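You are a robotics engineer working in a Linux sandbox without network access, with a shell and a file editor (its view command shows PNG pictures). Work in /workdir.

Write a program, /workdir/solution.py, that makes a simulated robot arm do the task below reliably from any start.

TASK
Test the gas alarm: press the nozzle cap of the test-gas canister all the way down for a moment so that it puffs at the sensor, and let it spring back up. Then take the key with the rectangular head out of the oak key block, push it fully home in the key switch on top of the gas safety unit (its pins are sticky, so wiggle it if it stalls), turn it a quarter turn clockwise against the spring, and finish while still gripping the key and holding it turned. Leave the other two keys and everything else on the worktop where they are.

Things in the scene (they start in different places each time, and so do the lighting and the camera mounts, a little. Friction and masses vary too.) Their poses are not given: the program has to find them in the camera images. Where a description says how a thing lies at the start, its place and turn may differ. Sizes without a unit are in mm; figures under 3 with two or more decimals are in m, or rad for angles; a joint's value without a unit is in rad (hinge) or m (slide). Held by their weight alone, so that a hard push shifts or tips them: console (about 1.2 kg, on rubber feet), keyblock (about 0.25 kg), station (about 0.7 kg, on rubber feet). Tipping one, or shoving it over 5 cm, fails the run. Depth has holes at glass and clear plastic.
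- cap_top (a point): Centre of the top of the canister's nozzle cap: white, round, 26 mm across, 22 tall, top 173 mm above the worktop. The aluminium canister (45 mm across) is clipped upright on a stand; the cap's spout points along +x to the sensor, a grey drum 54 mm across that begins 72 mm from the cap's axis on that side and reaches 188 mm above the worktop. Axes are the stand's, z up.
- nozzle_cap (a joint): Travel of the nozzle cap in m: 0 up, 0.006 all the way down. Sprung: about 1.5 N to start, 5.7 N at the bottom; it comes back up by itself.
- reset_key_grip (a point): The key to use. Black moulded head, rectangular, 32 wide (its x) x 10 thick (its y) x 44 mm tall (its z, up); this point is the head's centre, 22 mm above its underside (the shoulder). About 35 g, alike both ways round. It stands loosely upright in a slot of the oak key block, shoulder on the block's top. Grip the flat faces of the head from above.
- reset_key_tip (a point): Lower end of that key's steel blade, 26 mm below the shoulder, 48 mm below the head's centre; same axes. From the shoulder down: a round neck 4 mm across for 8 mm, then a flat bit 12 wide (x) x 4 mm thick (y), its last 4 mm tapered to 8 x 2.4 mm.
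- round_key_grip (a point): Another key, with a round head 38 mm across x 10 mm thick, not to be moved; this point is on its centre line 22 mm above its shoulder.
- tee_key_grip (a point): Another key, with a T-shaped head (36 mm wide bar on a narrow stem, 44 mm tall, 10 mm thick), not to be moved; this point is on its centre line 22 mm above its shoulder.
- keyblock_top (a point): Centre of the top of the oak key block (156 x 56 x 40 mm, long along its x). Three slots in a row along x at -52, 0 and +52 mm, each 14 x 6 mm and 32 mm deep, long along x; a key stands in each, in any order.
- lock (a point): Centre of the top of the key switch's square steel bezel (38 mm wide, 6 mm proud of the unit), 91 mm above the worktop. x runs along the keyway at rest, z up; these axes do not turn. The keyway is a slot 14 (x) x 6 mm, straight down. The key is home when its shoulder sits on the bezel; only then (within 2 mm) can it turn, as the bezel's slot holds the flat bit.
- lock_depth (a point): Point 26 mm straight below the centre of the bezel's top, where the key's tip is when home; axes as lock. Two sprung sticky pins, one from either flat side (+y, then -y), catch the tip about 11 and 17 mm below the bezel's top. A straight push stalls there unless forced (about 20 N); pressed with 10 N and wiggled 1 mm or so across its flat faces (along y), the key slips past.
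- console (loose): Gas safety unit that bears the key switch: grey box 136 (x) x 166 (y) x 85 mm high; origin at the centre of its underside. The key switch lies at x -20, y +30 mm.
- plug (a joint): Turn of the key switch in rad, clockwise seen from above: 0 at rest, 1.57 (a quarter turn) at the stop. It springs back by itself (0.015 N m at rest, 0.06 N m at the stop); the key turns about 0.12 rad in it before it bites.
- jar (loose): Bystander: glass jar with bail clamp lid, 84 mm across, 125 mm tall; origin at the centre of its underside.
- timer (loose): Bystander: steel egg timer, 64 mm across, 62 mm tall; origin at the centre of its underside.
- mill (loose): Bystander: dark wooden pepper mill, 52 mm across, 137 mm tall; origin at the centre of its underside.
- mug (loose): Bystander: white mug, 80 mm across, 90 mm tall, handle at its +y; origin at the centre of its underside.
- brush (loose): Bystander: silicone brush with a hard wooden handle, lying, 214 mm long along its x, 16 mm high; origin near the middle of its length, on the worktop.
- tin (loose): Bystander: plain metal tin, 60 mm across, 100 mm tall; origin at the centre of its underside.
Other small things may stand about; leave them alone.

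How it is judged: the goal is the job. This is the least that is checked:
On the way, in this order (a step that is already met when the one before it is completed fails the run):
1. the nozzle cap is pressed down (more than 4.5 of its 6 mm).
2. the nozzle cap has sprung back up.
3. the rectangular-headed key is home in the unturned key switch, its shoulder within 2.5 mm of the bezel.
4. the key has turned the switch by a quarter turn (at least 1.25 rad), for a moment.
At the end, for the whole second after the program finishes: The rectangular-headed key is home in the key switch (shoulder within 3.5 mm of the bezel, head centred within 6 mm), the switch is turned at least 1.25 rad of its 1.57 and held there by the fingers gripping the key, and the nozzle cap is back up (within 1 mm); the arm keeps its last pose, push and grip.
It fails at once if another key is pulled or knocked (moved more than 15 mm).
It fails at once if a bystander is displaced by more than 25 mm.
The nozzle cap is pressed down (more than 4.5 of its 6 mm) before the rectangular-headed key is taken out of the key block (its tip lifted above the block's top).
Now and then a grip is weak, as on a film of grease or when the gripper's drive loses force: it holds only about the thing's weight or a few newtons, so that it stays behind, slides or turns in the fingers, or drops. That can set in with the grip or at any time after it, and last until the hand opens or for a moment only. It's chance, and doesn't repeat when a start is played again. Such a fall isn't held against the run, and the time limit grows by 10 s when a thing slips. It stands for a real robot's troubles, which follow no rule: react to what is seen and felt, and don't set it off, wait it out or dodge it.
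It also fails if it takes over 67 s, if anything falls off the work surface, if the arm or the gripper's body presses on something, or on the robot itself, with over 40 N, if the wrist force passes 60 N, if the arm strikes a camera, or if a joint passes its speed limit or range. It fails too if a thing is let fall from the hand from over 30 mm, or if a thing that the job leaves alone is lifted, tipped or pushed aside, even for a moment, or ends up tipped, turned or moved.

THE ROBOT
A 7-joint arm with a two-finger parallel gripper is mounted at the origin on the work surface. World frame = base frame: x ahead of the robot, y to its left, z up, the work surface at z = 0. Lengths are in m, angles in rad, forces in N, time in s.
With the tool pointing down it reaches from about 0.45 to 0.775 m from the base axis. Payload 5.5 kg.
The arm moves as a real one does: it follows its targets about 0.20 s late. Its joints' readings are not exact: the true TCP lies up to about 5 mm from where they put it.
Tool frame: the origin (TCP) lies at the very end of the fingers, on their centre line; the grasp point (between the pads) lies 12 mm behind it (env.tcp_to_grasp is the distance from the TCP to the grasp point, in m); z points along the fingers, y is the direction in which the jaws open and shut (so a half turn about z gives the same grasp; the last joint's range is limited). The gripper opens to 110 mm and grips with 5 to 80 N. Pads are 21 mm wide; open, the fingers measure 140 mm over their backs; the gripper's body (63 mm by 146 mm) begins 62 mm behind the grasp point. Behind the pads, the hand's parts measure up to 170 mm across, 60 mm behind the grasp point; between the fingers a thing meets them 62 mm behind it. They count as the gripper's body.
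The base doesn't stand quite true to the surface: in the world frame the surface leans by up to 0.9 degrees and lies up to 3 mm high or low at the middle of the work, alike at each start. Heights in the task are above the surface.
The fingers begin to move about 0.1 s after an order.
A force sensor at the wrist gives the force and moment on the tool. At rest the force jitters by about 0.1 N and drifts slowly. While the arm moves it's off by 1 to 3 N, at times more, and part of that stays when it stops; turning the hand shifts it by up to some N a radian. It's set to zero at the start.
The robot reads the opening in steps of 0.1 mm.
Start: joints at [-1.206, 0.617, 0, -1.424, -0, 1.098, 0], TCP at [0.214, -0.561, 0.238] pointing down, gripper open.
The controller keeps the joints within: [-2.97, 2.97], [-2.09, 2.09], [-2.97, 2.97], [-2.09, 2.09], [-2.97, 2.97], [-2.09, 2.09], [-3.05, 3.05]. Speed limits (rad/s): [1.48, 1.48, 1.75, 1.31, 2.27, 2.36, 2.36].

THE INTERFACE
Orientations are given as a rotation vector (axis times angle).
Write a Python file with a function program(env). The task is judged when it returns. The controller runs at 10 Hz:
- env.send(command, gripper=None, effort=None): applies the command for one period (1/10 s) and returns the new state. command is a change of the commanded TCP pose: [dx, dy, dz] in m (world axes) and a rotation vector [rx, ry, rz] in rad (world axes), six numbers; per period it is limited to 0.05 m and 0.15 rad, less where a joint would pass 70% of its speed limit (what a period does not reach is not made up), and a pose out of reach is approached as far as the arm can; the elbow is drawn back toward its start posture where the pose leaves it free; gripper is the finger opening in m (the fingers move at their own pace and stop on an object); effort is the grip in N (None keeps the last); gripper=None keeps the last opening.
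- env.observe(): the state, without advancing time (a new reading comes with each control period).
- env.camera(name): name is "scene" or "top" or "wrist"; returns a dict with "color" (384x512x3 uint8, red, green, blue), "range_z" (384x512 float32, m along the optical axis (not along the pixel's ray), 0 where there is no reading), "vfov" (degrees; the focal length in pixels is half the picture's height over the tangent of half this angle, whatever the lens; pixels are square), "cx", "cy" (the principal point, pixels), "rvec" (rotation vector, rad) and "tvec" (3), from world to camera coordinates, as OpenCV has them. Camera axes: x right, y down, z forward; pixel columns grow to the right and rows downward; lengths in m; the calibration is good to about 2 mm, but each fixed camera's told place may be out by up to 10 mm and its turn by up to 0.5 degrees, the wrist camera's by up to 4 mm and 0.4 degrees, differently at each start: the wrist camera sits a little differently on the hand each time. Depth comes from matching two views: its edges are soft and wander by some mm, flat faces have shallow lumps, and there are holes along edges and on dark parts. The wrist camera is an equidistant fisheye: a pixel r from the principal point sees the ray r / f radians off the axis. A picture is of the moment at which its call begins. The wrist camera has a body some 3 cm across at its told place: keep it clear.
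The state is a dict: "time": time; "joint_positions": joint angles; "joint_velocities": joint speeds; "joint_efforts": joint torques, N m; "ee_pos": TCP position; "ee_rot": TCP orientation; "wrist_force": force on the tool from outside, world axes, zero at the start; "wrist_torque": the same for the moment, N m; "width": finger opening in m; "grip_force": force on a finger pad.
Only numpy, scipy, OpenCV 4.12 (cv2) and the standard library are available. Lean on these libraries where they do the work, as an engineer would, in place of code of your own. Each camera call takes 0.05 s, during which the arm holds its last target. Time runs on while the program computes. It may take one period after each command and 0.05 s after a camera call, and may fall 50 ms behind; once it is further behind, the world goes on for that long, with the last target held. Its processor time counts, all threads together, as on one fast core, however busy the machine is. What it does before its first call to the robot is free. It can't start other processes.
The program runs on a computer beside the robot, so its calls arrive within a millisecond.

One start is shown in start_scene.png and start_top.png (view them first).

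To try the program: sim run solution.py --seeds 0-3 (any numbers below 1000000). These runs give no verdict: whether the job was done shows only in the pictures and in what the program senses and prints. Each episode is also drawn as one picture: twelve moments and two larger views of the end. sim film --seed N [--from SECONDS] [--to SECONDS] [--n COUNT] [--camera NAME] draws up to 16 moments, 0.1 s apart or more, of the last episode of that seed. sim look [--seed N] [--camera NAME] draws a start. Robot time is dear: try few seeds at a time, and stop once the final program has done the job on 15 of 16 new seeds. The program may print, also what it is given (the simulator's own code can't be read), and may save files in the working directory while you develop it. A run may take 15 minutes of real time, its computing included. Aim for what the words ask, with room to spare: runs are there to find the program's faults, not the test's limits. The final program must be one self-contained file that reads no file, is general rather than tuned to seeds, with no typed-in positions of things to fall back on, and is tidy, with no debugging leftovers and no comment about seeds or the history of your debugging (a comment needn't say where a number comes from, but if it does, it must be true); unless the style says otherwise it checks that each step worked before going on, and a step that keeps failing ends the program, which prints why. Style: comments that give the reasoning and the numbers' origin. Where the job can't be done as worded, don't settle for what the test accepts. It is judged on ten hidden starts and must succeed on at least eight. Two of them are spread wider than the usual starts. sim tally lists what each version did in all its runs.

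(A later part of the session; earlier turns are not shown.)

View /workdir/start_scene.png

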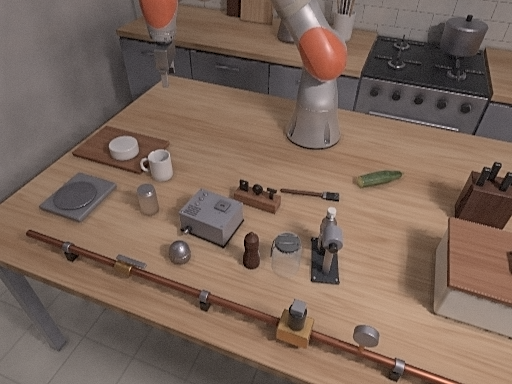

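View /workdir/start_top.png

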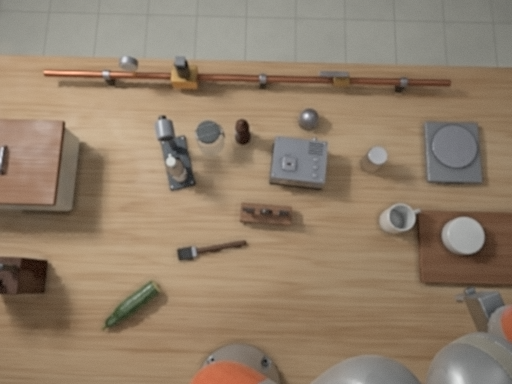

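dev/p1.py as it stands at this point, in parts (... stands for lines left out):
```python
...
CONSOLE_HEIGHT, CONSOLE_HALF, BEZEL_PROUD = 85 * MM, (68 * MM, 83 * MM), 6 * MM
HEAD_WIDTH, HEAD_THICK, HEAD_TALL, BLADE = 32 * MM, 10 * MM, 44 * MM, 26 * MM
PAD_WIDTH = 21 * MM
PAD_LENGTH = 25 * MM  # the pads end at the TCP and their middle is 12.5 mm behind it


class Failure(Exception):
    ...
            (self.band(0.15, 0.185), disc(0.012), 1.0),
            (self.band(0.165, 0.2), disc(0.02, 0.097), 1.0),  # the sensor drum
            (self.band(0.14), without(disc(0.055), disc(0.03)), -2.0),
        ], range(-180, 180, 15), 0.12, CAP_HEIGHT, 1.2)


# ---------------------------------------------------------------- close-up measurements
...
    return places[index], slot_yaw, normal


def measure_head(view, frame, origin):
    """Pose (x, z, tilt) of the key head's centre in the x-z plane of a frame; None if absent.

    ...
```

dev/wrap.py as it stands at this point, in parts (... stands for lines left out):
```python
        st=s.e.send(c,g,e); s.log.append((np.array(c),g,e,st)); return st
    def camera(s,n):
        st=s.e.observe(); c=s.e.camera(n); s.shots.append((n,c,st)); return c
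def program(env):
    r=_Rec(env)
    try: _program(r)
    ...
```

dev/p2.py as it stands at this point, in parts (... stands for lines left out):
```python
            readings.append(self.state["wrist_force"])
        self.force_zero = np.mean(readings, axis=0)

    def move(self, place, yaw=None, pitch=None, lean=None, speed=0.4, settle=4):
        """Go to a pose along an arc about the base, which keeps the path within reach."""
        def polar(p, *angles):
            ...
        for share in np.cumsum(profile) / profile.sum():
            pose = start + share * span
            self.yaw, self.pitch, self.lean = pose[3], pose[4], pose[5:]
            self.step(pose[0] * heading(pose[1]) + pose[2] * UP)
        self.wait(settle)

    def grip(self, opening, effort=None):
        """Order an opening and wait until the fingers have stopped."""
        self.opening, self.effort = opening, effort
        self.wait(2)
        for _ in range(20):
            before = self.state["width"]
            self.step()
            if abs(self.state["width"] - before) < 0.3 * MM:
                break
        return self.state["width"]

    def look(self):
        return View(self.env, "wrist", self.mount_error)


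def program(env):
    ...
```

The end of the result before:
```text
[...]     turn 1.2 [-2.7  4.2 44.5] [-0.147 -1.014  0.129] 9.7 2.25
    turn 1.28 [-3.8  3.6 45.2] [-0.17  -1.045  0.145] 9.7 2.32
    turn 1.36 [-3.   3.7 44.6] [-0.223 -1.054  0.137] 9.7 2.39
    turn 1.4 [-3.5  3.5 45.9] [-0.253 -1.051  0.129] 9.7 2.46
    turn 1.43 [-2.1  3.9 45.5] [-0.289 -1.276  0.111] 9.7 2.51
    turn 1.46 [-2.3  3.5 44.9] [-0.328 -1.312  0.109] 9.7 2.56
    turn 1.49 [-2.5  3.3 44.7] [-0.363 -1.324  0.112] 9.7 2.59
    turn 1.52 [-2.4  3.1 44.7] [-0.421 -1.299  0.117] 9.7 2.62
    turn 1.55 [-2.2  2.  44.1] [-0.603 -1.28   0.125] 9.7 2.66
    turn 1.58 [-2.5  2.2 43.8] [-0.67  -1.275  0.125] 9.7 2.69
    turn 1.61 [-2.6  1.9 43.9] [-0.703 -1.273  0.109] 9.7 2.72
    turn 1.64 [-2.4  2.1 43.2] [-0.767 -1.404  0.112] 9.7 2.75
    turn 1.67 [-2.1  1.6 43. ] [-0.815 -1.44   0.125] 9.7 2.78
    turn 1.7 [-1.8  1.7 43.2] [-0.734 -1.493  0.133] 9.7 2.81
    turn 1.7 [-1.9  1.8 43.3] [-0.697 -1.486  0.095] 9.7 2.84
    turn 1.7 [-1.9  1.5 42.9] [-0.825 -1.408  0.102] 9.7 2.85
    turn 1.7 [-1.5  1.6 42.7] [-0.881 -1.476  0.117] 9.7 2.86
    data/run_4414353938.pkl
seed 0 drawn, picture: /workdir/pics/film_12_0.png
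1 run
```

```bash
cd /workdir; python3 - <<'E'
s=open('dev/p1.py').read()
s=s[:s.index('def measure_head')]
s=s.replace('''PAD_LENGTH = 25 * MM  # the pads end at the TCP and their middle is 12.5 mm behind it
''','''PAD_LENGTH = 27 * MM  # from the TCP to the pads' upper ledge, measured by touching the cap

TRAVEL_HEIGHT = 0.235  # of the empty fingertips: over the sensor (188 mm), the tallest thing
CARRY_HEIGHT = 0.205  # with the key, which hangs 45 mm lower: over the pepper mill (137 mm)
GRIP_HEIGHT = 17 * MM  # fingertips above the key's shoulder: the pads' whole length on the head
GRIP_FORCE = 60.0  # ample for the 10 N push into the switch, even on slippery pads
CLEAR_OPENING = 30 * MM  # 10 mm on either side of the head

# Pressed on something hard, the arm was measured to give only about 1 mm per 40 N, and it runs
# two periods behind its target. Hard stops are therefore approached at a creep, and forces are
# corrected by 0.008 mm per N each period, a third of the error, which does not ring.
CREEP = 0.15 * MM
YIELD = 0.008 * MM
''')
s=s.replace('''        ], range(-180, 180, 15), 0.12, CAP_HEIGHT, 1.2)
''','''        ], range(-180, 180, 15), 0.12, CAP_HEIGHT, 1.2)[0]

    def tallest(self, centre, yaw, half_x, half_y):
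        """Greatest height in a rectangle, widened by 15 mm for the error of the map."""
        x, y, _ = np.moveaxis((self.cells - centre) @ about_z(yaw), 2, 0)
        return self.height[box(half_x + 15 * MM, half_y + 15 * MM)(x, y)].max(initial=0.0)
''')
s+='''class Head:
    """The key's head as seen edge-on near the fingers: its centre and tilt in the tool frame.

    The camera sees the head's top and one narrow side, which fix its outline in the x-z plane.
    """

    def __init__(self, view, centre, tilt):
        self.centre, self.tilt = centre, tilt
        self.tip = centre + (HEAD_TALL / 2 + BLADE) * np.array([np.sin(tilt), 0.0, np.cos(tilt)])
        self.world_centre = view.tcp + view.tool @ centre
        self.world_tip = view.tcp + view.tool @ self.tip

    def moved_from(self, other):
        """Has the key slid or turned in the fingers? The measurement repeats to about 0.3 mm."""
        return np.linalg.norm(self.tip - other.tip) > 2 * MM


def measure_head(view, expected=(0.0, 0.0, 0.0), gripped=True):
    """The head near the `expected` place of its centre (tool frame), or None if it is not there."""
    x, y, z = (view.in_tool(view.points) - expected).T
    # 24 mm either way leaves out the neighbours in the block, which begin 33 mm off.
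    near = (np.abs(x) < (40 if gripped else 24) * MM) & (z > -42 * MM) & (z < 19 * MM)
    near &= np.abs(y + expected[1]) < view.width / 2 - 1.5 * MM
    if near.sum() < 150:
        return None
    side = -expected[1] if gripped else np.mean(np.percentile(y[near & (z < np.median(z[near]))], [5, 95]))
    near &= np.abs(y - side) < 3 * MM
    x, z = x[near], z[near]

    def distance(pose):
        dx, dz, tilt = x - pose[0], z - pose[1], pose[2]
        u = np.abs(dx * np.cos(tilt) - dz * np.sin(tilt)) - HEAD_WIDTH / 2
        v = np.abs(dx * np.sin(tilt) + dz * np.cos(tilt)) - HEAD_TALL / 2
        return np.hypot(np.maximum(u, 0), np.maximum(v, 0)) + np.minimum(np.maximum(u, v), 0)

    if len(x) < 150:
        return None
    fits = [least_squares(distance, [0.0, depth, tilt], loss="cauchy", f_scale=0.7 * MM,
                          x_scale=[MM, MM, 0.05], max_nfev=20)
            for depth, tilt in ((-5 * MM, 0), (12 * MM, 0), (-18 * MM, 0), (0, 0.5), (0, -0.5))]
    best = min(fits, key=lambda fit: fit.cost)
    if (np.abs(best.fun) < 1.5 * MM).sum() < max(120, 0.5 * len(x)):
        return None
    return Head(view, np.array([best.x[0], side, best.x[1]]) + expected, best.x[2])
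'''
open('dev/p1.py','w').write(s)
s=open('dev/p2.py').read()
s=s[:s.index('def program')]
s=s.replace('''            self.step(pose[0] * heading(pose[1]) + pose[2] * UP)
        self.wait(settle)
''','''            self.step(pose[0] * heading(pose[1]) + pose[2] * UP)
            if np.linalg.norm(self.force) > 30:
                self.step(self.tcp)
                raise Failure("the hand bumped into something")
        self.wait(settle)
        if settle and np.linalg.norm(self.tcp - self.place) > 2 * MM:
            self.catch_up(retry)

    def catch_up(self, retry):
        """The controller drops what it cannot do in a period: start afresh from the true pose."""
        if not retry:
            raise Failure(f"the arm cannot reach {self.place.round(3)}")
        goal = self.place
        self.wait(2)
        self.place, self.axes = self.tcp, Rotation.from_rotvec(self.state["ee_rot"]).as_matrix()
        self.move(goal, speed=0.1, retry=False)
''').replace('speed=0.4, settle=4):','speed=0.4, settle=4, retry=True):')
s+='''# ---------------------------------------------------------------- the job

class Dropped(Exception):
    """The key is no longer in the hand."""


class Job:
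    def __init__(self, env):
        self.arm = Arm(env)
        self.arm.mount_error = np.mean([mount_error(self.arm.look()) for _ in range(2)], axis=0)
        self.worktop = Worktop(env)
        self.console, self.console_yaw = self.worktop.console()
        self.block, self.block_yaw = self.worktop.block()
        self.cap = self.worktop.cap()
        self.lock = self.lock_yaw = self.normal = self.lean = self.slot = None

    def report(self, text):
        print(f"{self.arm.state['time']:5.1f} s  {text}")

    def measure(self, measurement, *arguments):
        """Take a close-up measurement, with fresh pictures if one is unclear."""
        for tries_left in (2, 1, 0):
            try:
                return measurement(self.arm.look(), *arguments)
            except Failure:
                if not tries_left:
                    raise
                self.arm.wait(1)

    def run(self):
        self.find_lock()
        self.press_cap()
        self.find_key()
        self.take_from_block()
        self.carry_to_lock()
        self.enter_keyway()
        self.seat_and_turn()

    # -- looking

    def find_lock(self):
        """Look at the switch first: it is on the way, and its keyway decides how to hold the key."""
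        arm = self.arm
        yaw = arm.neutral_yaw(self.console)
        arm.opening = 60 * MM
        # Things show clear of the fingers when they lie toward the camera, on the tool's -x side.
        arm.move(np.r_[self.console[:2], TRAVEL_HEIGHT] + 25 * MM * heading(yaw), yaw)
        self.lock, keyway, self.normal = self.measure(measure_lock, self.console)
        # Of the two ways round, take the one that centres the turn in the last joint's range.
        self.lock_yaw = nearest(keyway, arm.neutral_yaw(self.lock) + 0.85)
        self.lean = np.cross(UP, self.normal)[:2]

    def find_key(self):
        """Look at the heads' flat faces, from across the row, to tell their shapes apart."""
        arm = self.arm
        yaw = nearest(self.block_yaw + np.pi / 2, arm.yaw)
        arm.opening = 0.11  # out of the picture
        arm.move(np.r_[self.block[:2], TRAVEL_HEIGHT] - 20 * MM * heading(yaw), yaw, settle=0)
        for back in (20 * MM, 35 * MM, 10 * MM):
            arm.move(np.r_[self.block[:2], 0.15] - back * heading(yaw))
            self.block, self.block_yaw = self.measure(measure_block, self.block, self.block_yaw)
            slot, margin = self.measure(rectangular_slot, self.block, self.block_yaw)
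            if margin > 0.04:  # a clear view gives about 0.1
                self.slot = self.block + slot * SLOT_PITCH * heading(self.block_yaw)
                self.report(f"the rectangular head is in slot {slot} (margin {margin:.2f})")
                return
        raise Failure("cannot tell which key has the rectangular head")

    def held_head(self):
        """The key's pose in the fingers."""
        for _ in range(3):
            if self.arm.state["width"] < 3 * MM:
                raise Dropped
            head = measure_head(self.arm.look())
            if head:
                return head
            self.arm.wait(1)
        raise Failure("the fingers hold something, but the camera does not show the key's head")

    def firm(self):
        """Do the fingers press on the head's flat faces with the force that was ordered?"""
        state = self.arm.state
        return abs(state["width"] - HEAD_THICK) < 1.5 * MM and state["grip_force"] > GRIP_FORCE / 2

    # -- the gas test

    def press_cap(self):
        arm = self.arm
        yaw = nearest(self.block_yaw + np.pi / 2, arm.neutral_yaw(self.cap))
        arm.opening = 0.0  # the shut fingertips make a flat pad about as wide as the cap
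        arm.move(np.r_[self.cap[:2], TRAVEL_HEIGHT] + 25 * MM * heading(yaw), yaw)
        for _ in range(3):
            top = self.measure(measure_cap, self.cap)
            arm.move(top + 4 * MM * UP, speed=0.1, settle=3)
            arm.tare()
            # The spring gives 5.7 N at most, so 8 N means that the cap is on its stop.
            while arm.force[2] < 8 and arm.place[2] > top[2] - CAP_TRAVEL - 4 * MM:
                early = arm.place[2] > top[2] - 4 * MM
                arm.step(arm.place - (0.8 * MM if early else CREEP) * UP)
            travel, force = top[2] - arm.tcp[2], arm.force[2]
            arm.step(arm.tcp)
            arm.wait(2)
            arm.move(top + 15 * MM * UP, speed=0.08, settle=0)
            arm.move(top + 45 * MM * UP + 25 * MM * heading(yaw), settle=3)
            self.report(f"cap pressed {travel / MM:.1f} mm with {force:.1f} N")
            if force >= 8 and travel > 4.5 * MM:
                break
        else:
            raise Failure("the nozzle cap does not go down to its stop")
        for _ in range(3):
            if self.measure(measure_cap, top)[2] > top[2] - 1.5 * MM:
                return
            arm.wait(5)
        raise Failure("the nozzle cap has not sprung back")

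    # -- taking the key

    def grasp_at_block(self):
        """Yaw and height for the grip that keep the hand clear of what stands near the block."""
        def cost(yaw):
            # The camera's underside is 124 mm above the TCP, 72 mm to its -x and 15 to its -y side.
            camera = self.slot + hand_axes(yaw) @ np.array([-72 * MM, -15 * MM, 0.0])
            blocked = self.worktop.tallest(camera, yaw, 20 * MM, 20 * MM) > 0.15
            return 10 * blocked + abs(yaw - self.lock_yaw)

        neutral = self.arm.neutral_yaw(self.slot)
        yaws = nearest(self.block_yaw, neutral) + np.array([-np.pi, 0.0, np.pi])
        yaw = min(yaws[np.abs(yaws - neutral) < 2.7], key=cost)
        # The hand's body would come down to 129 mm; 12 mm more clear the pepper mill.
        crowded = self.worktop.tallest(self.slot, yaw, 32 * MM, 85 * MM) > 0.105
        return yaw, GRIP_HEIGHT + (12 * MM if crowded else 0.0)

    def take_from_block(self):
        arm = self.arm
        yaw, height = self.grasp_at_block()
        arm.opening = CLEAR_OPENING
        arm.move(np.r_[self.slot[:2], 0.15], yaw, lean=self.lean, settle=0)
        for _ in range(4):
            arm.move(self.slot + (HEAD_TALL + 8 * MM) * UP)
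            view = arm.look()
            head = measure_head(view, view.in_tool(self.slot + HEAD_TALL / 2 * UP), gripped=False)
            if head is None:
                raise Dropped
            grasp = head.world_centre + (height - HEAD_TALL / 2) * UP
            arm.move(np.r_[grasp[:2], arm.place[2]], settle=0)
            arm.move(grasp, speed=0.08, settle=2)
            arm.grip(0.0, GRIP_FORCE)
            if self.firm():
                # See whether the key follows while its blade is still well inside the slot.
                before = self.held_head()
                arm.move(grasp + 10 * MM * self.normal, speed=0.04, settle=3)
                if not self.held_head().moved_from(before) and self.firm():
                    return
                arm.move(grasp + np.clip(before.tip[2] - self.held_head().tip[2] + 11 * MM, 0, 11 * MM)
                         * self.normal * 0 + (self.held_head().tip[2] - before.tip[2] + MM) * self.normal, speed=0.04, settle=2)
            self.report("the grip on the key is weak: gripping again")
            arm.grip(CLEAR_OPENING)
        raise Failure("the key does not come out of the block")

    def carry_to_lock(self):
        arm = self.arm
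        arm.move(arm.place + 22 * MM * self.normal, speed=0.08, settle=0)
        arm.move(np.r_[arm.place[:2], CARRY_HEIGHT], settle=0)
        if arm.state["width"] < 3 * MM:
            raise Dropped
        arm.move(np.r_[self.lock[:2], CARRY_HEIGHT] + 30 * MM * heading(self.lock_yaw), self.lock_yaw, settle=0)

    # -- the key switch

    def depth(self, tip):
        return (self.lock - tip) @ self.normal

    def place_tip(self, head, tip, **pace):
        """Bring the key's tip to a point with the key along the keyway, however it is held."""
        axes = hand_axes(self.lock_yaw, -head.tilt, self.lean)
        self.arm.move(tip - axes @ head.tip, self.lock_yaw, -head.tilt, self.lean, **pace)

    def enter_keyway(self):
        """Put the blade into the keyway, short of the first pin."""
        arm = self.arm
        along, across = heading(self.lock_yaw), heading(self.lock_yaw + np.pi / 2)
        # The tapered tip finds the slot from 3 mm off along it and from 1.8 mm off across it.
        for dx, dy in ((0, 0), (0, 0), (0, 2), (0, -2), (3, 0), (-3, 0)):
            self.place_tip(self.held_head(), self.lock + 14 * MM * self.normal + 30 * MM * along)
            # Key and keyway are measured from the same pose, so the camera's errors cancel.
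            self.lock, keyway, _ = self.measure(measure_lock, self.console)
            self.lock_yaw = nearest(keyway, self.lock_yaw)
            head = self.held_head()
            mouth = self.lock + dx * MM * along + dy * MM * across
            self.place_tip(head, mouth + 8 * MM * self.normal, speed=0.1, settle=0)
            self.place_tip(head, mouth + 2 * MM * self.normal, speed=0.05, settle=2)
            arm.tare()
            depth = -2 * MM
            while depth < 8 * MM and arm.force @ self.normal < 5:
                advance = 0.3 * MM if depth < 2 * MM else 0.7 * MM
                depth += advance
                arm.step(arm.place - advance * self.normal + self.give_way())
            if depth < 8 * MM:
                arm.step(arm.tcp + 0.2 * MM * self.normal)
            arm.wait(2)
            if self.depth(self.held_head().world_tip) > 4 * MM:
                return
            self.report("the key missed the keyway")
            arm.move(arm.place + 14 * MM * self.normal, speed=0.08, settle=0)
        raise Failure("the key does not find the keyway")

    def give_way(self):
        """A sideways step that yields to what the keyway's walls press on the key."""
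        side = self.arm.force - (self.arm.force @ self.normal) * self.normal
        size = np.linalg.norm(side) + 1e-9
        # The first 1.5 N may be the sensor's own error. Sideways the arm and fingers are softer.
        return side / size * min(max(size - 1.5, 0.0) * 2 * YIELD, 0.2 * MM)

    def push_home(self, head):
        """Push with up to 10 N, wiggling past the pins. True if the shoulder was felt to land."""
        arm = self.arm
        across = heading(self.lock_yaw + np.pi / 2)
        centre, stalled = arm.place, 0
        # If the key has slid up in the fingers, they must still stop short of the bezel.
        limit = min(BLADE + 2.5 * MM, head.tip[2] - 3 * MM)
        for period in range(110):
            push = arm.force @ self.normal
            depth = self.depth(arm.tcp + arm.axes @ head.tip)
            lead = (arm.tcp - centre) @ self.normal
            if depth > limit:
                break
            if push > 8 and depth > BLADE - 1.5 * MM:
                arm.step(centre + lead * self.normal)
                return True
            target = depth + lead
            pins = 9 * MM < target < 20 * MM
            pace = CREEP if target > BLADE - 1.2 * MM else 0.4 * MM if pins else 0.6 * MM
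            if push > 12:
                advance = min(0.25 * MM - lead, (10 - push) * YIELD)
            else:
                advance = max(pace * min((10 - push) / 6, 1.0) * (push < 8), (10 - push) * YIELD)
            stalled = stalled + 1 if push > 7 else max(stalled - 1, 0)
            centre = centre - advance * self.normal + self.give_way()
            # The arm's lag takes a third off a wiggle of this pace; it widens while the key sticks.
            swing = min(1.2 + 0.05 * stalled, 2.2) * MM if pins or stalled else 0.0
            arm.step(centre + swing * np.sin(period * np.pi / 4) * across)
        arm.step(centre)
        return False

    def regrip(self):
        """Let go of the key, which stands in the keyway, and take it afresh."""
        arm = self.arm
        head = self.held_head()
        arm.grip(20 * MM)
        grasp = head.world_centre + (GRIP_HEIGHT - HEAD_TALL / 2) * self.normal
        arm.move(grasp, pitch=0.0, speed=0.08, settle=2)
        arm.grip(0.0, GRIP_FORCE)
        head = self.held_head()
        if abs(head.tilt) > 0.04:  # it leant over while it was free
            self.place_tip(head, self.lock - (self.depth(head.world_tip) - MM) * self.normal, speed=0.03)

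    def turn(self):
        """Turn clockwise until the stop is felt. Turns back and returns False if it is not."""
        arm = self.arm
        pivot, offset = self.lock, arm.place - self.lock

        def turn_to(angle):
            nonlocal pivot
            # Keep the shoulder lightly on the bezel, but within 0.5 mm whatever the sensor's drift.
            rise = (pivot - self.lock) @ self.normal
            lift = np.clip(rise + (arm.force @ self.normal - 4) * YIELD, -0.5 * MM, 0.5 * MM) - rise
            pivot = pivot + lift * self.normal + self.give_way()
            arm.yaw = self.lock_yaw - angle
            arm.step(pivot + Rotation.from_rotvec(-angle * self.normal).apply(offset))
            return (arm.state["wrist_torque"] + np.cross(arm.tcp - pivot, arm.force)) @ self.normal

        at_rest = np.mean([turn_to(0.0) for _ in range(3)])
        # The stop is due at 1.57 rad plus 0.12 of play. The spring alone gives 0.06 N m.
        angle, torque = 0.0, 0.0
        while angle < 1.9 and torque < 0.2 and self.firm():
            angle += 0.1 if angle < 1.45 else 0.02
            torque = turn_to(angle) - at_rest
            print('turn',round(angle,2),round(torque,3),arm.force.round(1))
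        if torque >= 0.2 and angle > 1.5:
            angle -= 0.04  # the two periods that the target ran ahead
            torque = np.mean([turn_to(angle) for _ in range(5)][2:]) - at_rest
            home = self.depth(self.held_head().world_tip) > BLADE - 2 * MM
            self.report(f"key turned {angle:.2f} rad, held with {torque:.2f} N m")
            if home and self.firm():
                return True
        for back in np.linspace(angle, 0.0, int(angle / 0.1) + 2):
            turn_to(back)
        arm.wait(3)
        return False

    def seat_and_turn(self):
        for _ in range(5):
            landed = self.push_home(self.held_head())
            self.arm.wait(1)
            depth = self.depth(self.held_head().world_tip)
            self.report(f"key {depth / MM:.1f} mm into the switch")
            if landed and depth > BLADE - 1.5 * MM and self.firm() and self.turn():
                return
            self.report("the key has slipped or stuck: gripping again")
            self.regrip()
        raise Failure("the key cannot be pushed home and turned")


def program(env):
    try:
        Job(env).run()
    except Failure as reason:
        print(f"Stopped: {reason}.")
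'''
s=s.replace('''                arm.move(grasp + np.clip(before.tip[2] - self.held_head().tip[2] + 11 * MM, 0, 11 * MM)
                         * self.normal * 0 + (self.held_head().tip[2] - before.tip[2] + MM) * self.normal, speed=0.04, settle=2)
''','''                # Set it down again, by as much as it did rise.
                risen = (self.held_head().world_tip - before.world_tip) @ self.normal
                arm.move(arm.place - max(risen - MM, 0.0) * self.normal, speed=0.04, settle=2)
''')
open('dev/p2.py','w').write(s)
E
cat > dev/tr.py <<'E'
import pickle,sys,numpy as np
from scipy.spatial.transform import Rotation as R
np.set_printoptions(precision=2,suppress=True,linewidth=200,floatmode='fixed',sign=' ')
shots,log=pickle.load(open(sys.argv[1],'rb'));a,b=map(float,sys.argv[2:4])
for c,g,e,s in log:
    if a<=s['time']<=b:
        M=R.from_rotvec(s['ee_rot']).as_matrix()
        print('%.1f'%s['time'],c[:3]@M*1e3,s['ee_pos']*1e3,s['wrist_force']@M,'Tz %.3f w %.1f g %.1f q7 %.2f'%(s['wrist_torque'][2],s['width']*1e3,s['grip_force'],s['joint_positions'][6]))
E
cat dev/p1.py dev/p2.py dev/wrap.py > dev/try.py; sim run dev/try.py --seeds 1-2
```

```text
seed 1: ran (36.34 s, 1.14 s of it while the program computed)
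  peaks (forces smoothed over 0.04 s; joint_speed as a share of its limit): {'wrist_N': 12.17, 'joint_speed': 0.46}
  printed:
     10.7 s  cap pressed 5.9 mm with 9.9 N
     13.0 s  the rectangular head is in slot 1 (margin 0.10)
     30.9 s  key 25.9 mm into the switch
    turn 0.1 0.019 [-1.5  0.7  4.2]
    turn 0.2 0.027 [-1.4  0.7  4.6]
    turn 0.3 0.043 [-1.9  0.6  5.5]
    turn 0.4 0.051 [-2.5 -0.   6.2]
    turn 0.5 0.055 [-2.5  0.1  7.7]
    turn 0.6 0.059 [-2.1  0.6  7.1]
    turn 0.7 0.064 [-2.9  0.   7.4]
    turn 0.8 0.067 [-2.9  0.2  6.9]
    turn 0.9 0.068 [-3.1  0.1  7.4]
    turn 1.0 0.073 [-2.5  0.5  7.4]
    turn 1.1 0.081 [-2.2  0.5  6.3]
    turn 1.2 0.078 [-2.8  0.6  6.6]
    turn 1.3 0.089 [-2.2  0.1  6.3]
    turn 1.4 0.093 [-2.7  0.1  6.5]
    turn 1.5 0.088 [-2.5  0.5  6.9]
    turn 1.52 0.069 [-2.4  0.5  6.8]
    turn 1.54 0.09 [-3.   0.2  5.9]
    turn 1.56 0.071 [-2.8 -1.   4.3]
    turn 1.58 0.085 [-1.6 -0.4  3.4]
    turn 1.6 0.081 [-1.1 -0.6  2.9]
    turn 1.62 0.067 [-1.2 -0.8  2. ]
    turn 1.64 0.086 [-1.5 -0.2  2.4]
    turn 1.66 0.075 [-1.6 -0.3  2.5]
    turn 1.68 0.083 [-1.  -0.1  2.9]
    turn 1.7 0.088 [-1.1 -0.4  2.9]
    turn 1.72 0.094 [-1.4 -0.6  3. ]
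    turn 1.74 0.083 [-1.  -0.9  3.3]
    turn 1.76 0.095 [-1.4 -0.4  3.3]
    turn 1.78 0.099 [-1.7 -0.6  3.2]
    turn 1.8 0.134 [-1.3 -0.6  3.4]
    turn 1.82 0.17 [-1.2 -0.4  3.1]
    turn 1.84 0.206 [-0.5 -0.4  2.9]
     35.0 s  key turned 1.80 rad, held with 0.18 N m
    data/run_4591198097.pkl
seed 2: ran (36.17 s, 1.17 s of it while the program computed)
  peaks (forces smoothed over 0.04 s; joint_speed as a share of its limit): {'wrist_N': 12.33, 'joint_speed': 0.49}
  printed:
      9.9 s  cap pressed 6.2 mm with 9.5 N
     12.8 s  the rectangular head is in slot 0 (margin 0.13)
     30.7 s  key 25.5 mm into the switch
    turn 0.1 0.027 [-0.3  0.3  3.5]
    turn 0.2 0.031 [ 0.8 -0.4  3.2]
    turn 0.3 0.041 [ 1.4 -0.8  4.5]
    turn 0.4 0.041 [ 1.1 -0.6  5.5]
    turn 0.5 0.049 [2.  0.6 5.1]
    turn 0.6 0.045 [ 2.4 -0.3  5.5]
    turn 0.7 0.042 [2.9 0.8 5.8]
    turn 0.8 0.051 [3.5 0.4 5.8]
    turn 0.9 0.062 [3.1 1.2 6.1]
    turn 1.0 0.054 [2.1 1.5 6.4]
    turn 1.1 0.076 [2.2 1.1 5.9]
    turn 1.2 0.072 [3.  2.1 6.7]
    turn 1.3 0.082 [3.2 2.6 6.6]
    turn 1.4 0.094 [3.3 2.3 6.8]
    turn 1.5 0.086 [3.5 2.6 6.7]
    turn 1.52 0.074 [3.6 2.  6. ]
    turn 1.54 0.066 [3.9 2.4 4.9]
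    turn 1.56 0.069 [3.7 1.7 3.9]
    turn 1.58 0.082 [3.7 1.2 2.8]
    turn 1.6 0.077 [4.1 1.2 2.8]
    turn 1.62 0.077 [3.9 1.2 2.3]
    turn 1.64 0.077 [3.9 0.8 2.5]
    turn 1.66 0.08 [3.6 1.3 2.8]
    turn 1.68 0.08 [3.5 1.  3. ]
    turn 1.7 0.071 [3.  1.  3.5]
    turn 1.72 0.082 [3.  0.9 3.8]
    turn 1.74 0.077 [2.8 0.5 3.8]
    turn 1.76 0.08 [2.8 1.  3.6]
    turn 1.78 0.079 [2.5 0.5 3.2]
    turn 1.8 0.114 [2.7 0.5 3.5]
    turn 1.82 0.143 [2.3 0.8 4.1]
    turn 1.84 0.184 [2.1 0.8 4. ]
    turn 1.86 0.217 [2.  0.7 4.3]
     34.8 s  key turned 1.82 rad, held with 0.21 N m
    data/run_4592883853.pkl
seed 1 drawn, picture: /workdir/pics/film_14_1.png
seed 2 drawn, picture: /workdir/pics/film_14_2.png
2 run
```

View /workdir/pics/film_14_1.png

```bash
cd /workdir; python3 dev/tr.py data/run_4591198097.pkl 23 31.5; python3 dev/tr.py data/run_4592883853.pkl 25 31
```

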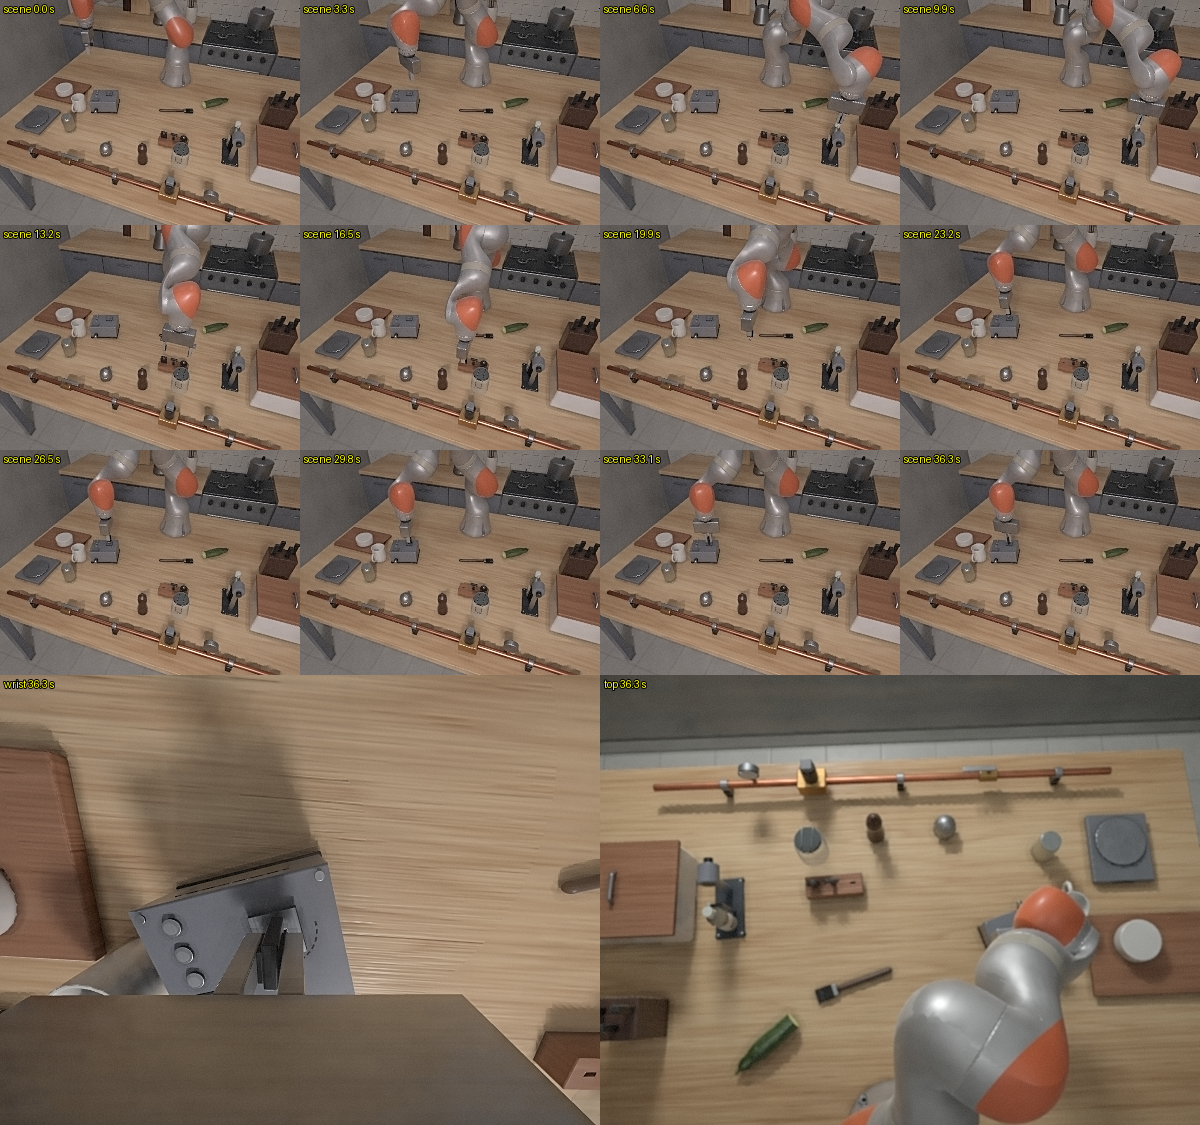

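```text
23.0 [ 0.00  0.00  0.00] [ 443.52 -319.81  138.91] [ 0.40 -0.01  0.59] Tz 0.000 w 9.7 g 60.0 q7 0.63
23.1 [ 0.00  0.00  0.00] [ 443.51 -319.89  137.86] [ 0.23  0.12  0.48] Tz 0.006 w 9.7 g 60.0 q7 0.63
23.2 [ 0.00  0.00  0.00] [ 443.53 -319.92  137.44] [ 0.14  0.28  0.43] Tz -0.001 w 9.7 g 60.0 q7 0.63
23.3 [ 0.00  0.00  0.00] [ 443.54 -319.93  137.29] [ 0.18  0.09  0.32] Tz -0.001 w 9.7 g 60.0 q7 0.63
23.4 [-0.00  0.00  0.30] [ 443.55 -319.94  137.22] [ 0.13  0.26  0.35] Tz -0.010 w 9.7 g 60.0 q7 0.63
23.5 [-0.00  0.00  0.30] [ 443.55 -319.94  137.07] [ 0.29  0.27  0.27] Tz -0.009 w 9.7 g 60.0 q7 0.63
23.6 [-0.00  0.00  0.30] [ 443.54 -319.95  136.84] [ 0.25  0.17  0.29] Tz -0.007 w 9.7 g 60.0 q7 0.63
23.7 [-0.00  0.00  0.30] [ 443.53 -319.94  136.56] [ 0.10  0.23  0.40] Tz -0.002 w 9.7 g 60.0 q7 0.63
23.8 [-0.00  0.00  0.30] [ 443.52 -319.94  136.26] [-0.07  0.29  0.26] Tz -0.002 w 9.7 g 60.0 q7 0.63
23.9 [-0.00  0.00  0.30] [ 443.52 -319.93  135.96] [ 0.08  0.51  0.44] Tz -0.007 w 9.7 g 60.0 q7 0.63
24.0 [-0.00  0.00  0.30] [ 443.53 -319.93  135.67] [ 0.19  0.33  0.50] Tz 0.000 w 9.7 g 60.0 q7 0.63
24.1 [-0.00  0.00  0.30] [ 443.52 -319.93  135.37] [ 0.25  0.09  0.45] Tz 0.005 w 9.7 g 60.0 q7 0.63
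24.2 [-0.00  0.00  0.30] [ 443.52 -319.93  135.07] [ 0.08  0.14  0.33] Tz -0.006 w 9.7 g 60.0 q7 0.63
24.3 [-0.00  0.00  0.30] [ 443.52 -319.93  134.77] [-0.04  0.10  0.27] Tz -0.006 w 9.7 g 60.0 q7 0.63
24.4 [-0.00  0.00  0.30] [ 443.51 -319.92  134.47] [ 0.24  0.08  0.41] Tz 0.001 w 9.7 g 60.0 q7 0.63
24.5 [-0.00  0.00  0.30] [ 443.50 -319.93  134.17] [ 0.12  0.21  0.48] Tz 0.004 w 9.7 g 60.0 q7 0.63
24.6 [-0.00  0.00  0.30] [ 443.50 -319.93  133.87] [ 0.17  0.31  0.58] Tz 0.000 w 9.7 g 60.0 q7 0.63
24.7 [-0.00  0.00  0.30] [ 443.51 -319.92  133.57] [ 0.21  0.35  0.47] Tz -0.002 w 9.7 g 60.0 q7 0.63
24.8 [-0.00  0.00  0.70] [ 443.49 -319.93  133.26] [ 0.18  0.08  0.20] Tz -0.003 w 9.7 g 60.0 q7 0.63
24.9 [-0.00  0.00  0.70] [ 443.50 -319.92  132.78] [ 0.15  0.35  0.47] Tz -0.002 w 9.7 g 60.0 q7 0.63
25.0 [-0.00  0.00  0.70] [ 443.48 -319.92  132.17] [ 0.03  0.25  0.26] Tz -0.006 w 9.7 g 60.0 q7 0.63
25.1 [-0.00  0.00  0.70] [ 443.48 -319.92  131.51] [ 0.07  0.51  0.12] Tz -0.004 w 9.7 g 60.0 q7 0.63
25.2 [-0.00  0.00  0.70] [ 443.46 -319.91  130.81] [ 0.23  0.23  0.08] Tz -0.005 w 9.7 g 60.0 q7 0.63
25.3 [-0.00  0.00  0.70] [ 443.45 -319.90  130.13] [ 0.32  0.24  0.29] Tz -0.001 w 9.7 g 60.0 q7 0.63
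25.4 [-0.00  0.00  0.70] [ 443.43 -319.90  129.43] [ 0.21  0.11  0.25] Tz -0.007 w 9.7 g 60.0 q7 0.63
25.5 [-0.00  0.00  0.70] [ 443.43 -319.90  128.73] [ 0.13  0.18  0.57] Tz -0.002 w 9.7 g 60.0 q7 0.63
25.6 [-0.00  0.00  0.70] [ 443.43 -319.89  128.03] [ 0.07  0.25  0.43] Tz -0.004 w 9.7 g 60.0 q7 0.63
25.7 [ 0.00  0.00  0.00] [ 443.41 -319.89  127.36] [ 0.03  0.36  0.44] Tz -0.009 w 9.7 g 60.0 q7 0.63
25.8 [ 0.00  0.00  0.00] [ 443.40 -319.89  126.96] [ 0.29  0.47  0.39] Tz -0.002 w 9.7 g 60.0 q7 0.63
26.0 [-0.00  0.00  0.60] [ 443.40 -319.90  126.71] [ 0.15  0.36  0.21] Tz 0.001 w 9.7 g 60.0 q7 0.63
26.1 [-0.00 -0.85  0.41] [ 443.38 -319.91  126.44] [-0.01  0.23  0.56] Tz -0.005 w 9.7 g 60.0 q7 0.63
26.2 [-0.00 -0.35  0.40] [ 443.04 -320.00  126.05] [ 0.13  0.48  0.64] Tz -0.001 w 9.7 g 60.0 q7 0.63
26.3 [-0.00  0.35  0.40] [ 442.66 -320.13  125.66] [ 0.15  0.39  0.52] Tz -0.008 w 9.7 g 60.0 q7 0.63
26.4 [-0.00  0.85  0.39] [ 442.58 -320.16  125.27] [ 0.06  0.15  0.33] Tz -0.008 w 9.7 g 60.0 q7 0.63
26.5 [-0.00  0.85  0.39] [ 442.95 -320.01  124.88] [ 0.34  0.14  0.10] Tz -0.006 w 9.7 g 60.0 q7 0.63
26.6 [-0.00  0.35  0.40] [ 443.55 -319.79  124.47] [ 0.62  0.17 -0.59] Tz -0.010 w 9.7 g 60.0 q7 0.63
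26.7 [-0.00 -0.35  0.40] [ 443.91 -319.60  124.03] [ 0.93 -2.19 -0.51] Tz 0.011 w 9.7 g 60.0 q7 0.63
26.8 [ 0.00 -0.86  0.41] [ 443.90 -319.61  123.62] [ 1.23 -2.54 -1.27] Tz 0.006 w 9.7 g 60.0 q7 0.63
26.9 [ 0.01 -0.87  0.41] [ 443.67 -319.69  123.26] [ 1.54 -0.05 -1.81] Tz -0.001 w 9.7 g 60.0 q7 0.63
27.0 [-0.00 -0.35  0.40] [ 443.36 -319.82  122.94] [ 2.03  3.90 -2.61] Tz -0.006 w 9.7 g 60.0 q7 0.63
27.1 [ 0.02  0.39  0.40] [ 443.02 -319.92  122.58] [ 1.77  4.85 -1.94] Tz -0.012 w 9.7 g 60.0 q7 0.63
27.2 [ 0.02  0.90  0.39] [ 442.92 -319.93  122.17] [ 1.94  4.75 -1.94] Tz -0.019 w 9.7 g 60.0 q7 0.63
27.3 [ 0.02  0.90  0.39] [ 443.23 -319.77  121.75] [ 1.79  3.55 -0.99] Tz -0.009 w 9.7 g 60.0 q7 0.63
27.4 [ 0.02  0.38  0.40] [ 443.63 -319.60  121.30] [ 1.69 -0.51 -1.13] Tz 0.008 w 9.7 g 60.0 q7 0.63
27.5 [ 0.00 -0.35  0.40] [ 443.84 -319.52  120.84] [ 1.13 -3.71 -1.96] Tz 0.024 w 9.7 g 60.0 q7 0.63
27.6 [ 0.01 -0.89  0.41] [ 443.87 -319.52  120.44] [ 1.18 -3.94 -2.15] Tz 0.021 w 9.7 g 60.0 q7 0.63
27.7 [ 0.01 -0.89  0.41] [ 443.63 -319.61  120.06] [ 1.29 -1.38 -2.48] Tz 0.008 w 9.7 g 60.0 q7 0.63
27.8 [ 0.00 -0.36  0.40] [ 443.32 -319.70  119.71] [ 1.70  3.23 -1.94] Tz -0.010 w 9.7 g 60.0 q7 0.63
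27.9 [ 0.01  0.38  0.40] [ 443.04 -319.80  119.36] [ 1.87  5.24 -1.26] Tz -0.008 w 9.7 g 60.0 q7 0.63
28.0 [ 0.02  0.91  0.39] [ 442.95 -319.81  118.98] [ 1.76  4.89 -2.07] Tz -0.018 w 9.7 g 60.0 q7 0.63
28.1 [ 0.02  0.90  0.39] [ 443.23 -319.68  118.58] [ 1.82  2.75 -3.53] Tz -0.010 w 9.7 g 60.0 q7 0.63
28.2 [ 0.01  0.37  0.40] [ 443.60 -319.57  118.19] [ 1.52 -1.68 -4.99] Tz -0.005 w 9.7 g 60.0 q7 0.63
28.3 [ 0.01 -0.36  0.31] [ 443.83 -319.47  117.77] [ 1.34 -5.11 -7.70] Tz 0.022 w 9.7 g 60.0 q7 0.64
28.4 [ 0.01 -0.91  0.03] [ 443.83 -319.49  117.45] [ 1.09 -5.42 -5.76] Tz 0.013 w 9.7 g 60.0 q7 0.64
28.5 [ 0.01 -0.91  0.27] [ 443.56 -319.56  117.12] [ 0.13 -2.15 -1.74] Tz 0.012 w 9.7 g 60.0 q7 0.64
28.6 [-0.00 -0.36  0.40] [ 443.20 -319.67  116.95] [ 0.62  1.58 -2.41] Tz -0.002 w 9.7 g 60.0 q7 0.63
28.7 [-0.00  0.35  0.40] [ 442.83 -319.79  116.69] [ 0.96  3.04 -1.00] Tz -0.004 w 9.7 g 60.0 q7 0.63
28.8 [ 0.01  0.87  0.39] [ 442.74 -319.80  116.34] [ 0.81  2.91 -1.16] Tz -0.007 w 9.7 g 60.0 q7 0.63
28.9 [ 0.00  0.87  0.39] [ 442.97 -319.69  115.95] [ 0.99  0.41 -1.72] Tz -0.006 w 9.7 g 60.0 q7 0.63
29.0 [-0.00 -0.85  0.61] [ 443.27 -319.58  115.50] [ 0.70 -2.19 -1.50] Tz -0.006 w 9.7 g 60.0 q7 0.63
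29.1 [ 0.00 -0.01  0.60] [ 443.24 -319.59  114.98] [ 0.71 -2.17 -1.46] Tz 0.010 w 9.7 g 60.0 q7 0.63
29.2 [ 0.00 -0.01  0.60] [ 443.16 -319.63  114.43] [ 0.77 -2.15 -1.59] Tz 0.003 w 9.7 g 60.0 q7 0.63
29.3 [ 0.00 -0.01  0.60] [ 443.13 -319.64  113.87] [ 0.38 -2.21 -1.49] Tz 0.009 w 9.7 g 60.0 q7 0.63
29.4 [ 0.00 -0.01  0.60] [ 443.10 -319.63  113.27] [ 0.46 -1.89 -1.38] Tz 0.002 w 9.7 g 60.0 q7 0.63
29.5 [ 0.00 -0.01  0.60] [ 443.08 -319.63  112.67] [ 0.35 -1.56 -1.28] Tz -0.003 w 9.7 g 60.0 q7 0.63
29.6 [ 0.00 -0.00  0.60] [ 443.06 -319.63  112.06] [ 0.24 -1.49 -1.23] Tz -0.008 w 9.7 g 60.0 q7 0.63
29.7 [-0.00 -0.00  0.60] [ 443.05 -319.63  111.46] [ 0.23 -1.61 -0.67] Tz 0.001 w 9.7 g 60.0 q7 0.63
29.8 [ 0.00 -0.00  0.15] [ 443.05 -319.63  110.89] [ 0.03 -1.48 -0.64] Tz 0.001 w 9.7 g 60.0 q7 0.63
29.9 [-0.00 -0.00  0.15] [ 443.03 -319.63  110.48] [ 0.18 -1.35 -0.49] Tz 0.006 w 9.7 g 60.0 q7 0.63
30.0 [-0.00 -0.00  0.15] [ 443.02 -319.62  110.22] [ 0.07 -1.35 -0.46] Tz -0.000 w 9.7 g 60.0 q7 0.63
30.1 [-0.00 -0.00  0.15] [ 443.03 -319.63  110.03] [ 0.20 -1.54 -0.27] Tz 0.002 w 9.7 g 60.0 q7 0.63
30.2 [ 0.00 -0.00  0.15] [ 443.02 -319.62  109.86] [ 0.41 -1.30 -0.36] Tz -0.000 w 9.7 g 60.0 q7 0.63
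30.3 [-0.00 -0.00  0.15] [ 443.02 -319.63  109.71] [ 0.39 -1.40 -0.76] Tz 0.011 w 9.7 g 60.0 q7 0.64
30.4 [ 0.00 -0.00  0.15] [ 443.02 -319.63  109.56] [ 0.48 -1.14 -1.26] Tz -0.001 w 9.7 g 60.0 q7 0.64
30.5 [-0.00  0.00  0.15] [ 443.02 -319.62  109.42] [ 0.72 -1.43 -2.93] Tz 0.007 w 9.7 g 60.0 q7 0.64
30.6 [ 0.00 -0.00  0.15] [ 443.04 -319.64  109.36] [ 1.31 -2.03 -6.20] Tz 0.006 w 9.7 g 60.0 q7 0.64
30.7 [ 0.01 -0.01  0.09] [ 443.05 -319.67  109.30] [  2.12  -2.58 -10.02] Tz 0.007 w 9.7 g 60.0 q7 0.64
30.8 [ 0.00 -0.00 -0.40] [ 443.06 -319.66  109.27] [  2.49  -2.74 -11.90] Tz 0.014 w 9.7 g 60.0 q7 0.64
30.9 [ 0.00  0.00  0.00] [ 443.02 -319.64  109.32] [ 2.08 -2.38 -8.08] Tz 0.004 w 9.7 g 60.0 q7 0.64
31.1 [ 0.02 -0.02 -0.04] [ 443.02 -319.63  109.37] [ 1.42 -1.83 -5.30] Tz 0.000 w 9.7 g 60.0 q7 0.64
31.2 [ 0.01 -0.01 -0.01] [ 443.00 -319.62  109.38] [ 1.13 -1.59 -4.12] Tz 0.004 w 9.7 g 60.0 q7 0.64
31.3 [ 0.00 -0.01 -0.00] [ 442.99 -319.61  109.40] [ 0.92 -1.46 -3.56] Tz 0.004 w 9.7 g 60.0 q7 0.64
31.4 [ 0.00 -0.04  0.00] [ 443.02 -319.55  109.39] [ 1.34 -1.03 -3.78] Tz 0.019 w 9.7 g 60.0 q7 0.64
31.5 [ 0.01 -0.03 -0.00] [ 442.98 -319.59  109.40] [ 1.26 -1.08 -4.17] Tz 0.027 w 9.7 g 60.0 q7 0.68
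25.1 [ 0.00  0.00  0.70] [ 407.32 -336.53  131.80] [ 0.18  0.01  0.37] Tz -0.004 w 9.7 g 60.0 q7 -1.97
25.2 [ 0.00  0.00  0.70] [ 407.35 -336.55  131.16] [-0.05 -0.90  0.35] Tz -0.001 w 9.7 g 60.0 q7 -1.97
25.3 [ 0.00  0.00  0.70] [ 407.37 -336.56  130.48] [-0.01 -0.99  0.54] Tz 0.006 w 9.7 g 60.0 q7 -1.97
25.4 [ 0.00  0.00  0.70] [ 407.39 -336.56  129.79] [ 0.07 -0.85  0.40] Tz -0.001 w 9.7 g 60.0 q7 -1.97
25.5 [ 0.00  0.00  0.70] [ 407.39 -336.58  129.10] [ 0.06 -0.61  0.20] Tz 0.007 w 9.7 g 60.0 q7 -1.97
25.6 [ 0.00  0.00  0.70] [ 407.37 -336.57  128.39] [ 0.08 -0.98 -0.21] Tz -0.006 w 9.7 g 60.0 q7 -1.97
25.7 [ 0.00  0.00  0.70] [ 407.37 -336.58  127.71] [ 0.13 -1.17 -0.04] Tz 0.001 w 9.7 g 60.0 q7 -1.97
25.8 [ 0.00  0.00  0.00] [ 407.36 -336.58  127.04] [ 0.09 -1.38  0.15] Tz 0.013 w 9.7 g 60.0 q7 -1.97
25.9 [ 0.00  0.00  0.00] [ 407.35 -336.58  126.63] [-0.00 -1.47  0.15] Tz 0.004 w 9.7 g 60.0 q7 -1.97
26.1 [ 0.00 -0.00  0.60] [ 407.35 -336.60  126.39] [ 0.02 -1.37 -0.10] Tz 0.008 w 9.7 g 60.0 q7 -1.97
26.2 [ 0.00 -0.85  0.39] [ 407.37 -336.60  126.11] [ 0.25 -1.06  0.12] Tz 0.007 w 9.7 g 60.0 q7 -1.97
26.3 [ 0.00 -0.35  0.40] [ 407.61 -336.64  125.70] [ 0.31  0.32  0.48] Tz -0.001 w 9.7 g 60.0 q7 -1.97
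26.4 [ 0.00  0.35  0.40] [ 407.98 -336.75  125.29] [ 0.23  0.11  0.45] Tz 0.007 w 9.7 g 60.0 q7 -1.97
26.5 [ 0.00  0.85  0.41] [ 408.06 -336.78  124.90] [ 0.18 -0.28 -0.25] Tz 0.004 w 9.7 g 60.0 q7 -1.97
26.6 [ 0.00  0.85  0.41] [ 407.77 -336.75  124.56] [ 0.68 -1.39 -1.58] Tz 0.013 w 9.7 g 60.0 q7 -1.97
26.7 [ 0.00  0.35  0.40] [ 407.38 -336.65  124.26] [ 0.30 -3.56 -3.85] Tz 0.014 w 9.7 g 60.0 q7 -1.97
26.8 [ 0.00 -0.39  0.39] [ 407.12 -336.62  123.99] [ 0.09 -5.57 -6.19] Tz 0.019 w 9.7 g 60.0 q7 -1.97
26.9 [ 0.00 -0.92  0.23] [ 407.14 -336.63  123.67] [ 0.24 -5.05 -8.06] Tz 0.014 w 9.7 g 60.0 q7 -1.97
27.0 [ 0.00 -0.94  0.00] [ 407.42 -336.72  123.32] [ 0.68 -4.49 -3.50] Tz 0.011 w 9.7 g 60.0 q7 -1.97
27.1 [ 0.01 -0.37  0.40] [ 407.94 -336.85  122.98] [ 0.44 -3.43 -1.74] Tz 0.010 w 9.7 g 60.0 q7 -1.97
27.2 [ 0.00  0.32  0.40] [ 408.34 -336.92  122.66] [ 0.30 -2.43 -0.73] Tz -0.001 w 9.7 g 60.0 q7 -1.97
27.3 [ 0.00  0.83  0.41] [ 408.45 -336.96  122.30] [ 0.13 -2.60 -0.82] Tz 0.010 w 9.7 g 60.0 q7 -1.97
27.4 [ 0.00  0.83  0.41] [ 408.22 -336.97  121.97] [ 0.05 -4.14 -1.12] Tz 0.011 w 9.7 g 60.0 q7 -1.97
27.5 [ 0.00  0.31  0.40] [ 407.77 -336.81  121.63] [ 0.44 -4.93 -1.72] Tz 0.009 w 9.7 g 60.0 q7 -1.97
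27.6 [ 0.01 -0.41  0.40] [ 407.32 -336.69  121.25] [ 0.45 -5.32 -1.08] Tz 0.007 w 9.7 g 60.0 q7 -1.97
27.7 [ 0.01 -0.91  0.39] [ 407.28 -336.68  120.86] [ 0.16 -5.38 -1.76] Tz 0.008 w 9.7 g 60.0 q7 -1.97
27.8 [ 0.00 -0.91  0.39] [ 407.56 -336.75  120.42] [ 0.16 -3.74 -0.87] Tz -0.002 w 9.7 g 60.0 q7 -1.97
27.9 [ 0.00 -0.39  0.40] [ 407.99 -336.84  119.94] [ 0.16 -1.23 -0.20] Tz 0.002 w 9.7 g 60.0 q7 -1.97
28.0 [ 0.00  0.35  0.40] [ 408.39 -336.95  119.47] [-0.15 -0.34  0.19] Tz -0.001 w 9.7 g 60.0 q7 -1.97
28.1 [ 0.00  0.85  0.41] [ 408.47 -336.97  119.04] [-0.01 -0.25  0.02] Tz 0.001 w 9.7 g 60.0 q7 -1.97
28.2 [ 0.00  0.85  0.41] [ 408.18 -336.93  118.67] [-0.11 -1.38 -0.61] Tz -0.004 w 9.7 g 60.0 q7 -1.97
28.3 [-0.00  0.35  0.40] [ 407.80 -336.82  118.35] [-0.07 -3.76 -1.60] Tz 0.006 w 9.7 g 60.0 q7 -1.97
28.4 [-0.00 -0.39  0.40] [ 407.44 -336.77  118.03] [ 0.20 -4.73 -1.71] Tz 0.006 w 9.7 g 60.0 q7 -1.97
28.5 [ 0.00 -0.90  0.39] [ 407.34 -336.71  117.62] [ 0.16 -4.22 -1.74] Tz 0.006 w 9.7 g 60.0 q7 -1.97
28.6 [ 0.00 -0.90  0.39] [ 407.56 -336.75  117.20] [ 0.23 -1.43 -2.82] Tz 0.007 w 9.7 g 60.0 q7 -1.97
28.7 [ 0.00 -0.35  0.40] [ 407.89 -336.83  116.71] [ 0.19  1.65 -2.68] Tz 0.003 w 9.7 g 60.0 q7 -1.97
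28.8 [ 0.00  0.35  0.40] [ 408.19 -336.89  116.20] [ 0.16  3.52 -1.71] Tz 0.009 w 9.7 g 60.0 q7 -1.97
28.9 [ 0.00  0.88  0.41] [ 408.24 -336.90  115.77] [-0.09  3.30 -1.56] Tz 0.004 w 9.7 g 60.0 q7 -1.97
29.0 [-0.00  0.87  0.41] [ 407.96 -336.86  115.40] [ 0.00  1.82 -1.65] Tz -0.003 w 9.7 g 60.0 q7 -1.97
29.1 [ 0.00 -0.85  0.59] [ 407.64 -336.77  115.06] [ 0.06 -0.99 -1.29] Tz 0.008 w 9.7 g 60.0 q7 -1.97
29.2 [ 0.00  0.00  0.60] [ 407.63 -336.79  114.63] [ 0.17 -0.51 -1.89] Tz 0.005 w 9.7 g 60.0 q7 -1.97
29.3 [ 0.00  0.00  0.60] [ 407.67 -336.77  114.05] [ 0.23  0.09 -1.82] Tz 0.007 w 9.7 g 60.0 q7 -1.97
29.4 [ 0.00  0.00  0.60] [ 407.69 -336.79  113.46] [ 0.13  0.19 -1.73] Tz 0.005 w 9.7 g 60.0 q7 -1.97
29.5 [ 0.00  0.00  0.60] [ 407.69 -336.80  112.86] [ 0.22  0.25 -1.88] Tz 0.003 w 9.7 g 60.0 q7 -1.97
29.6 [ 0.00  0.00  0.60] [ 407.68 -336.80  112.26] [ 0.07  0.46 -1.51] Tz 0.010 w 9.7 g 60.0 q7 -1.97
29.7 [ 0.00  0.00  0.60] [ 407.66 -336.80  111.65] [ 0.21  0.40 -1.08] Tz 0.003 w 9.7 g 60.0 q7 -1.97
29.8 [ 0.00  0.00  0.60] [ 407.66 -336.80  111.05] [ 0.13  0.53 -1.00] Tz 0.005 w 9.7 g 60.0 q7 -1.97
29.9 [ 0.00  0.00  0.15] [ 407.65 -336.80  110.46] [ 0.40  0.40 -0.70] Tz 0.004 w 9.7 g 60.0 q7 -1.97
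30.0 [ 0.00  0.00  0.15] [ 407.64 -336.79  110.05] [ 0.38  0.35 -0.73] Tz 0.002 w 9.7 g 60.0 q7 -1.97
30.1 [ 0.00  0.00  0.15] [ 407.64 -336.79  109.79] [ 0.21  0.17 -0.65] Tz 0.004 w 9.7 g 60.0 q7 -1.97
30.2 [ 0.00  0.00  0.15] [ 407.64 -336.80  109.60] [ 0.12  0.28 -0.60] Tz 0.004 w 9.7 g 60.0 q7 -1.97
30.3 [ 0.00  0.00  0.15] [ 407.64 -336.80  109.44] [ 0.13  0.32 -1.17] Tz 0.006 w 9.7 g 60.0 q7 -1.97
30.4 [ 0.00  0.00  0.15] [ 407.65 -336.80  109.34] [-0.15  1.24 -5.49] Tz 0.015 w 9.7 g 60.0 q7 -1.97
30.5 [ 0.00  0.00  0.11] [ 407.66 -336.83  109.29] [-0.38  2.13 -9.71] Tz 0.008 w 9.7 g 60.0 q7 -1.97
30.6 [-0.00 -0.00 -0.42] [ 407.68 -336.85  109.26] [ -0.58   2.64 -11.65] Tz 0.006 w 9.7 g 60.0 q7 -1.97
30.7 [ 0.00  0.00  0.00] [ 407.65 -336.81  109.31] [-0.43  2.17 -7.74] Tz 0.010 w 9.7 g 60.0 q7 -1.97
30.8 [-0.00  0.01 -0.03] [ 407.64 -336.81  109.35] [-0.13  1.20 -4.36] Tz 0.015 w 9.7 g 60.0 q7 -1.97
30.9 [-0.00 -0.00 -0.00] [ 407.63 -336.80  109.37] [-0.03  0.91 -3.25] Tz -0.003 w 9.7 g 60.0 q7 -1.97
```

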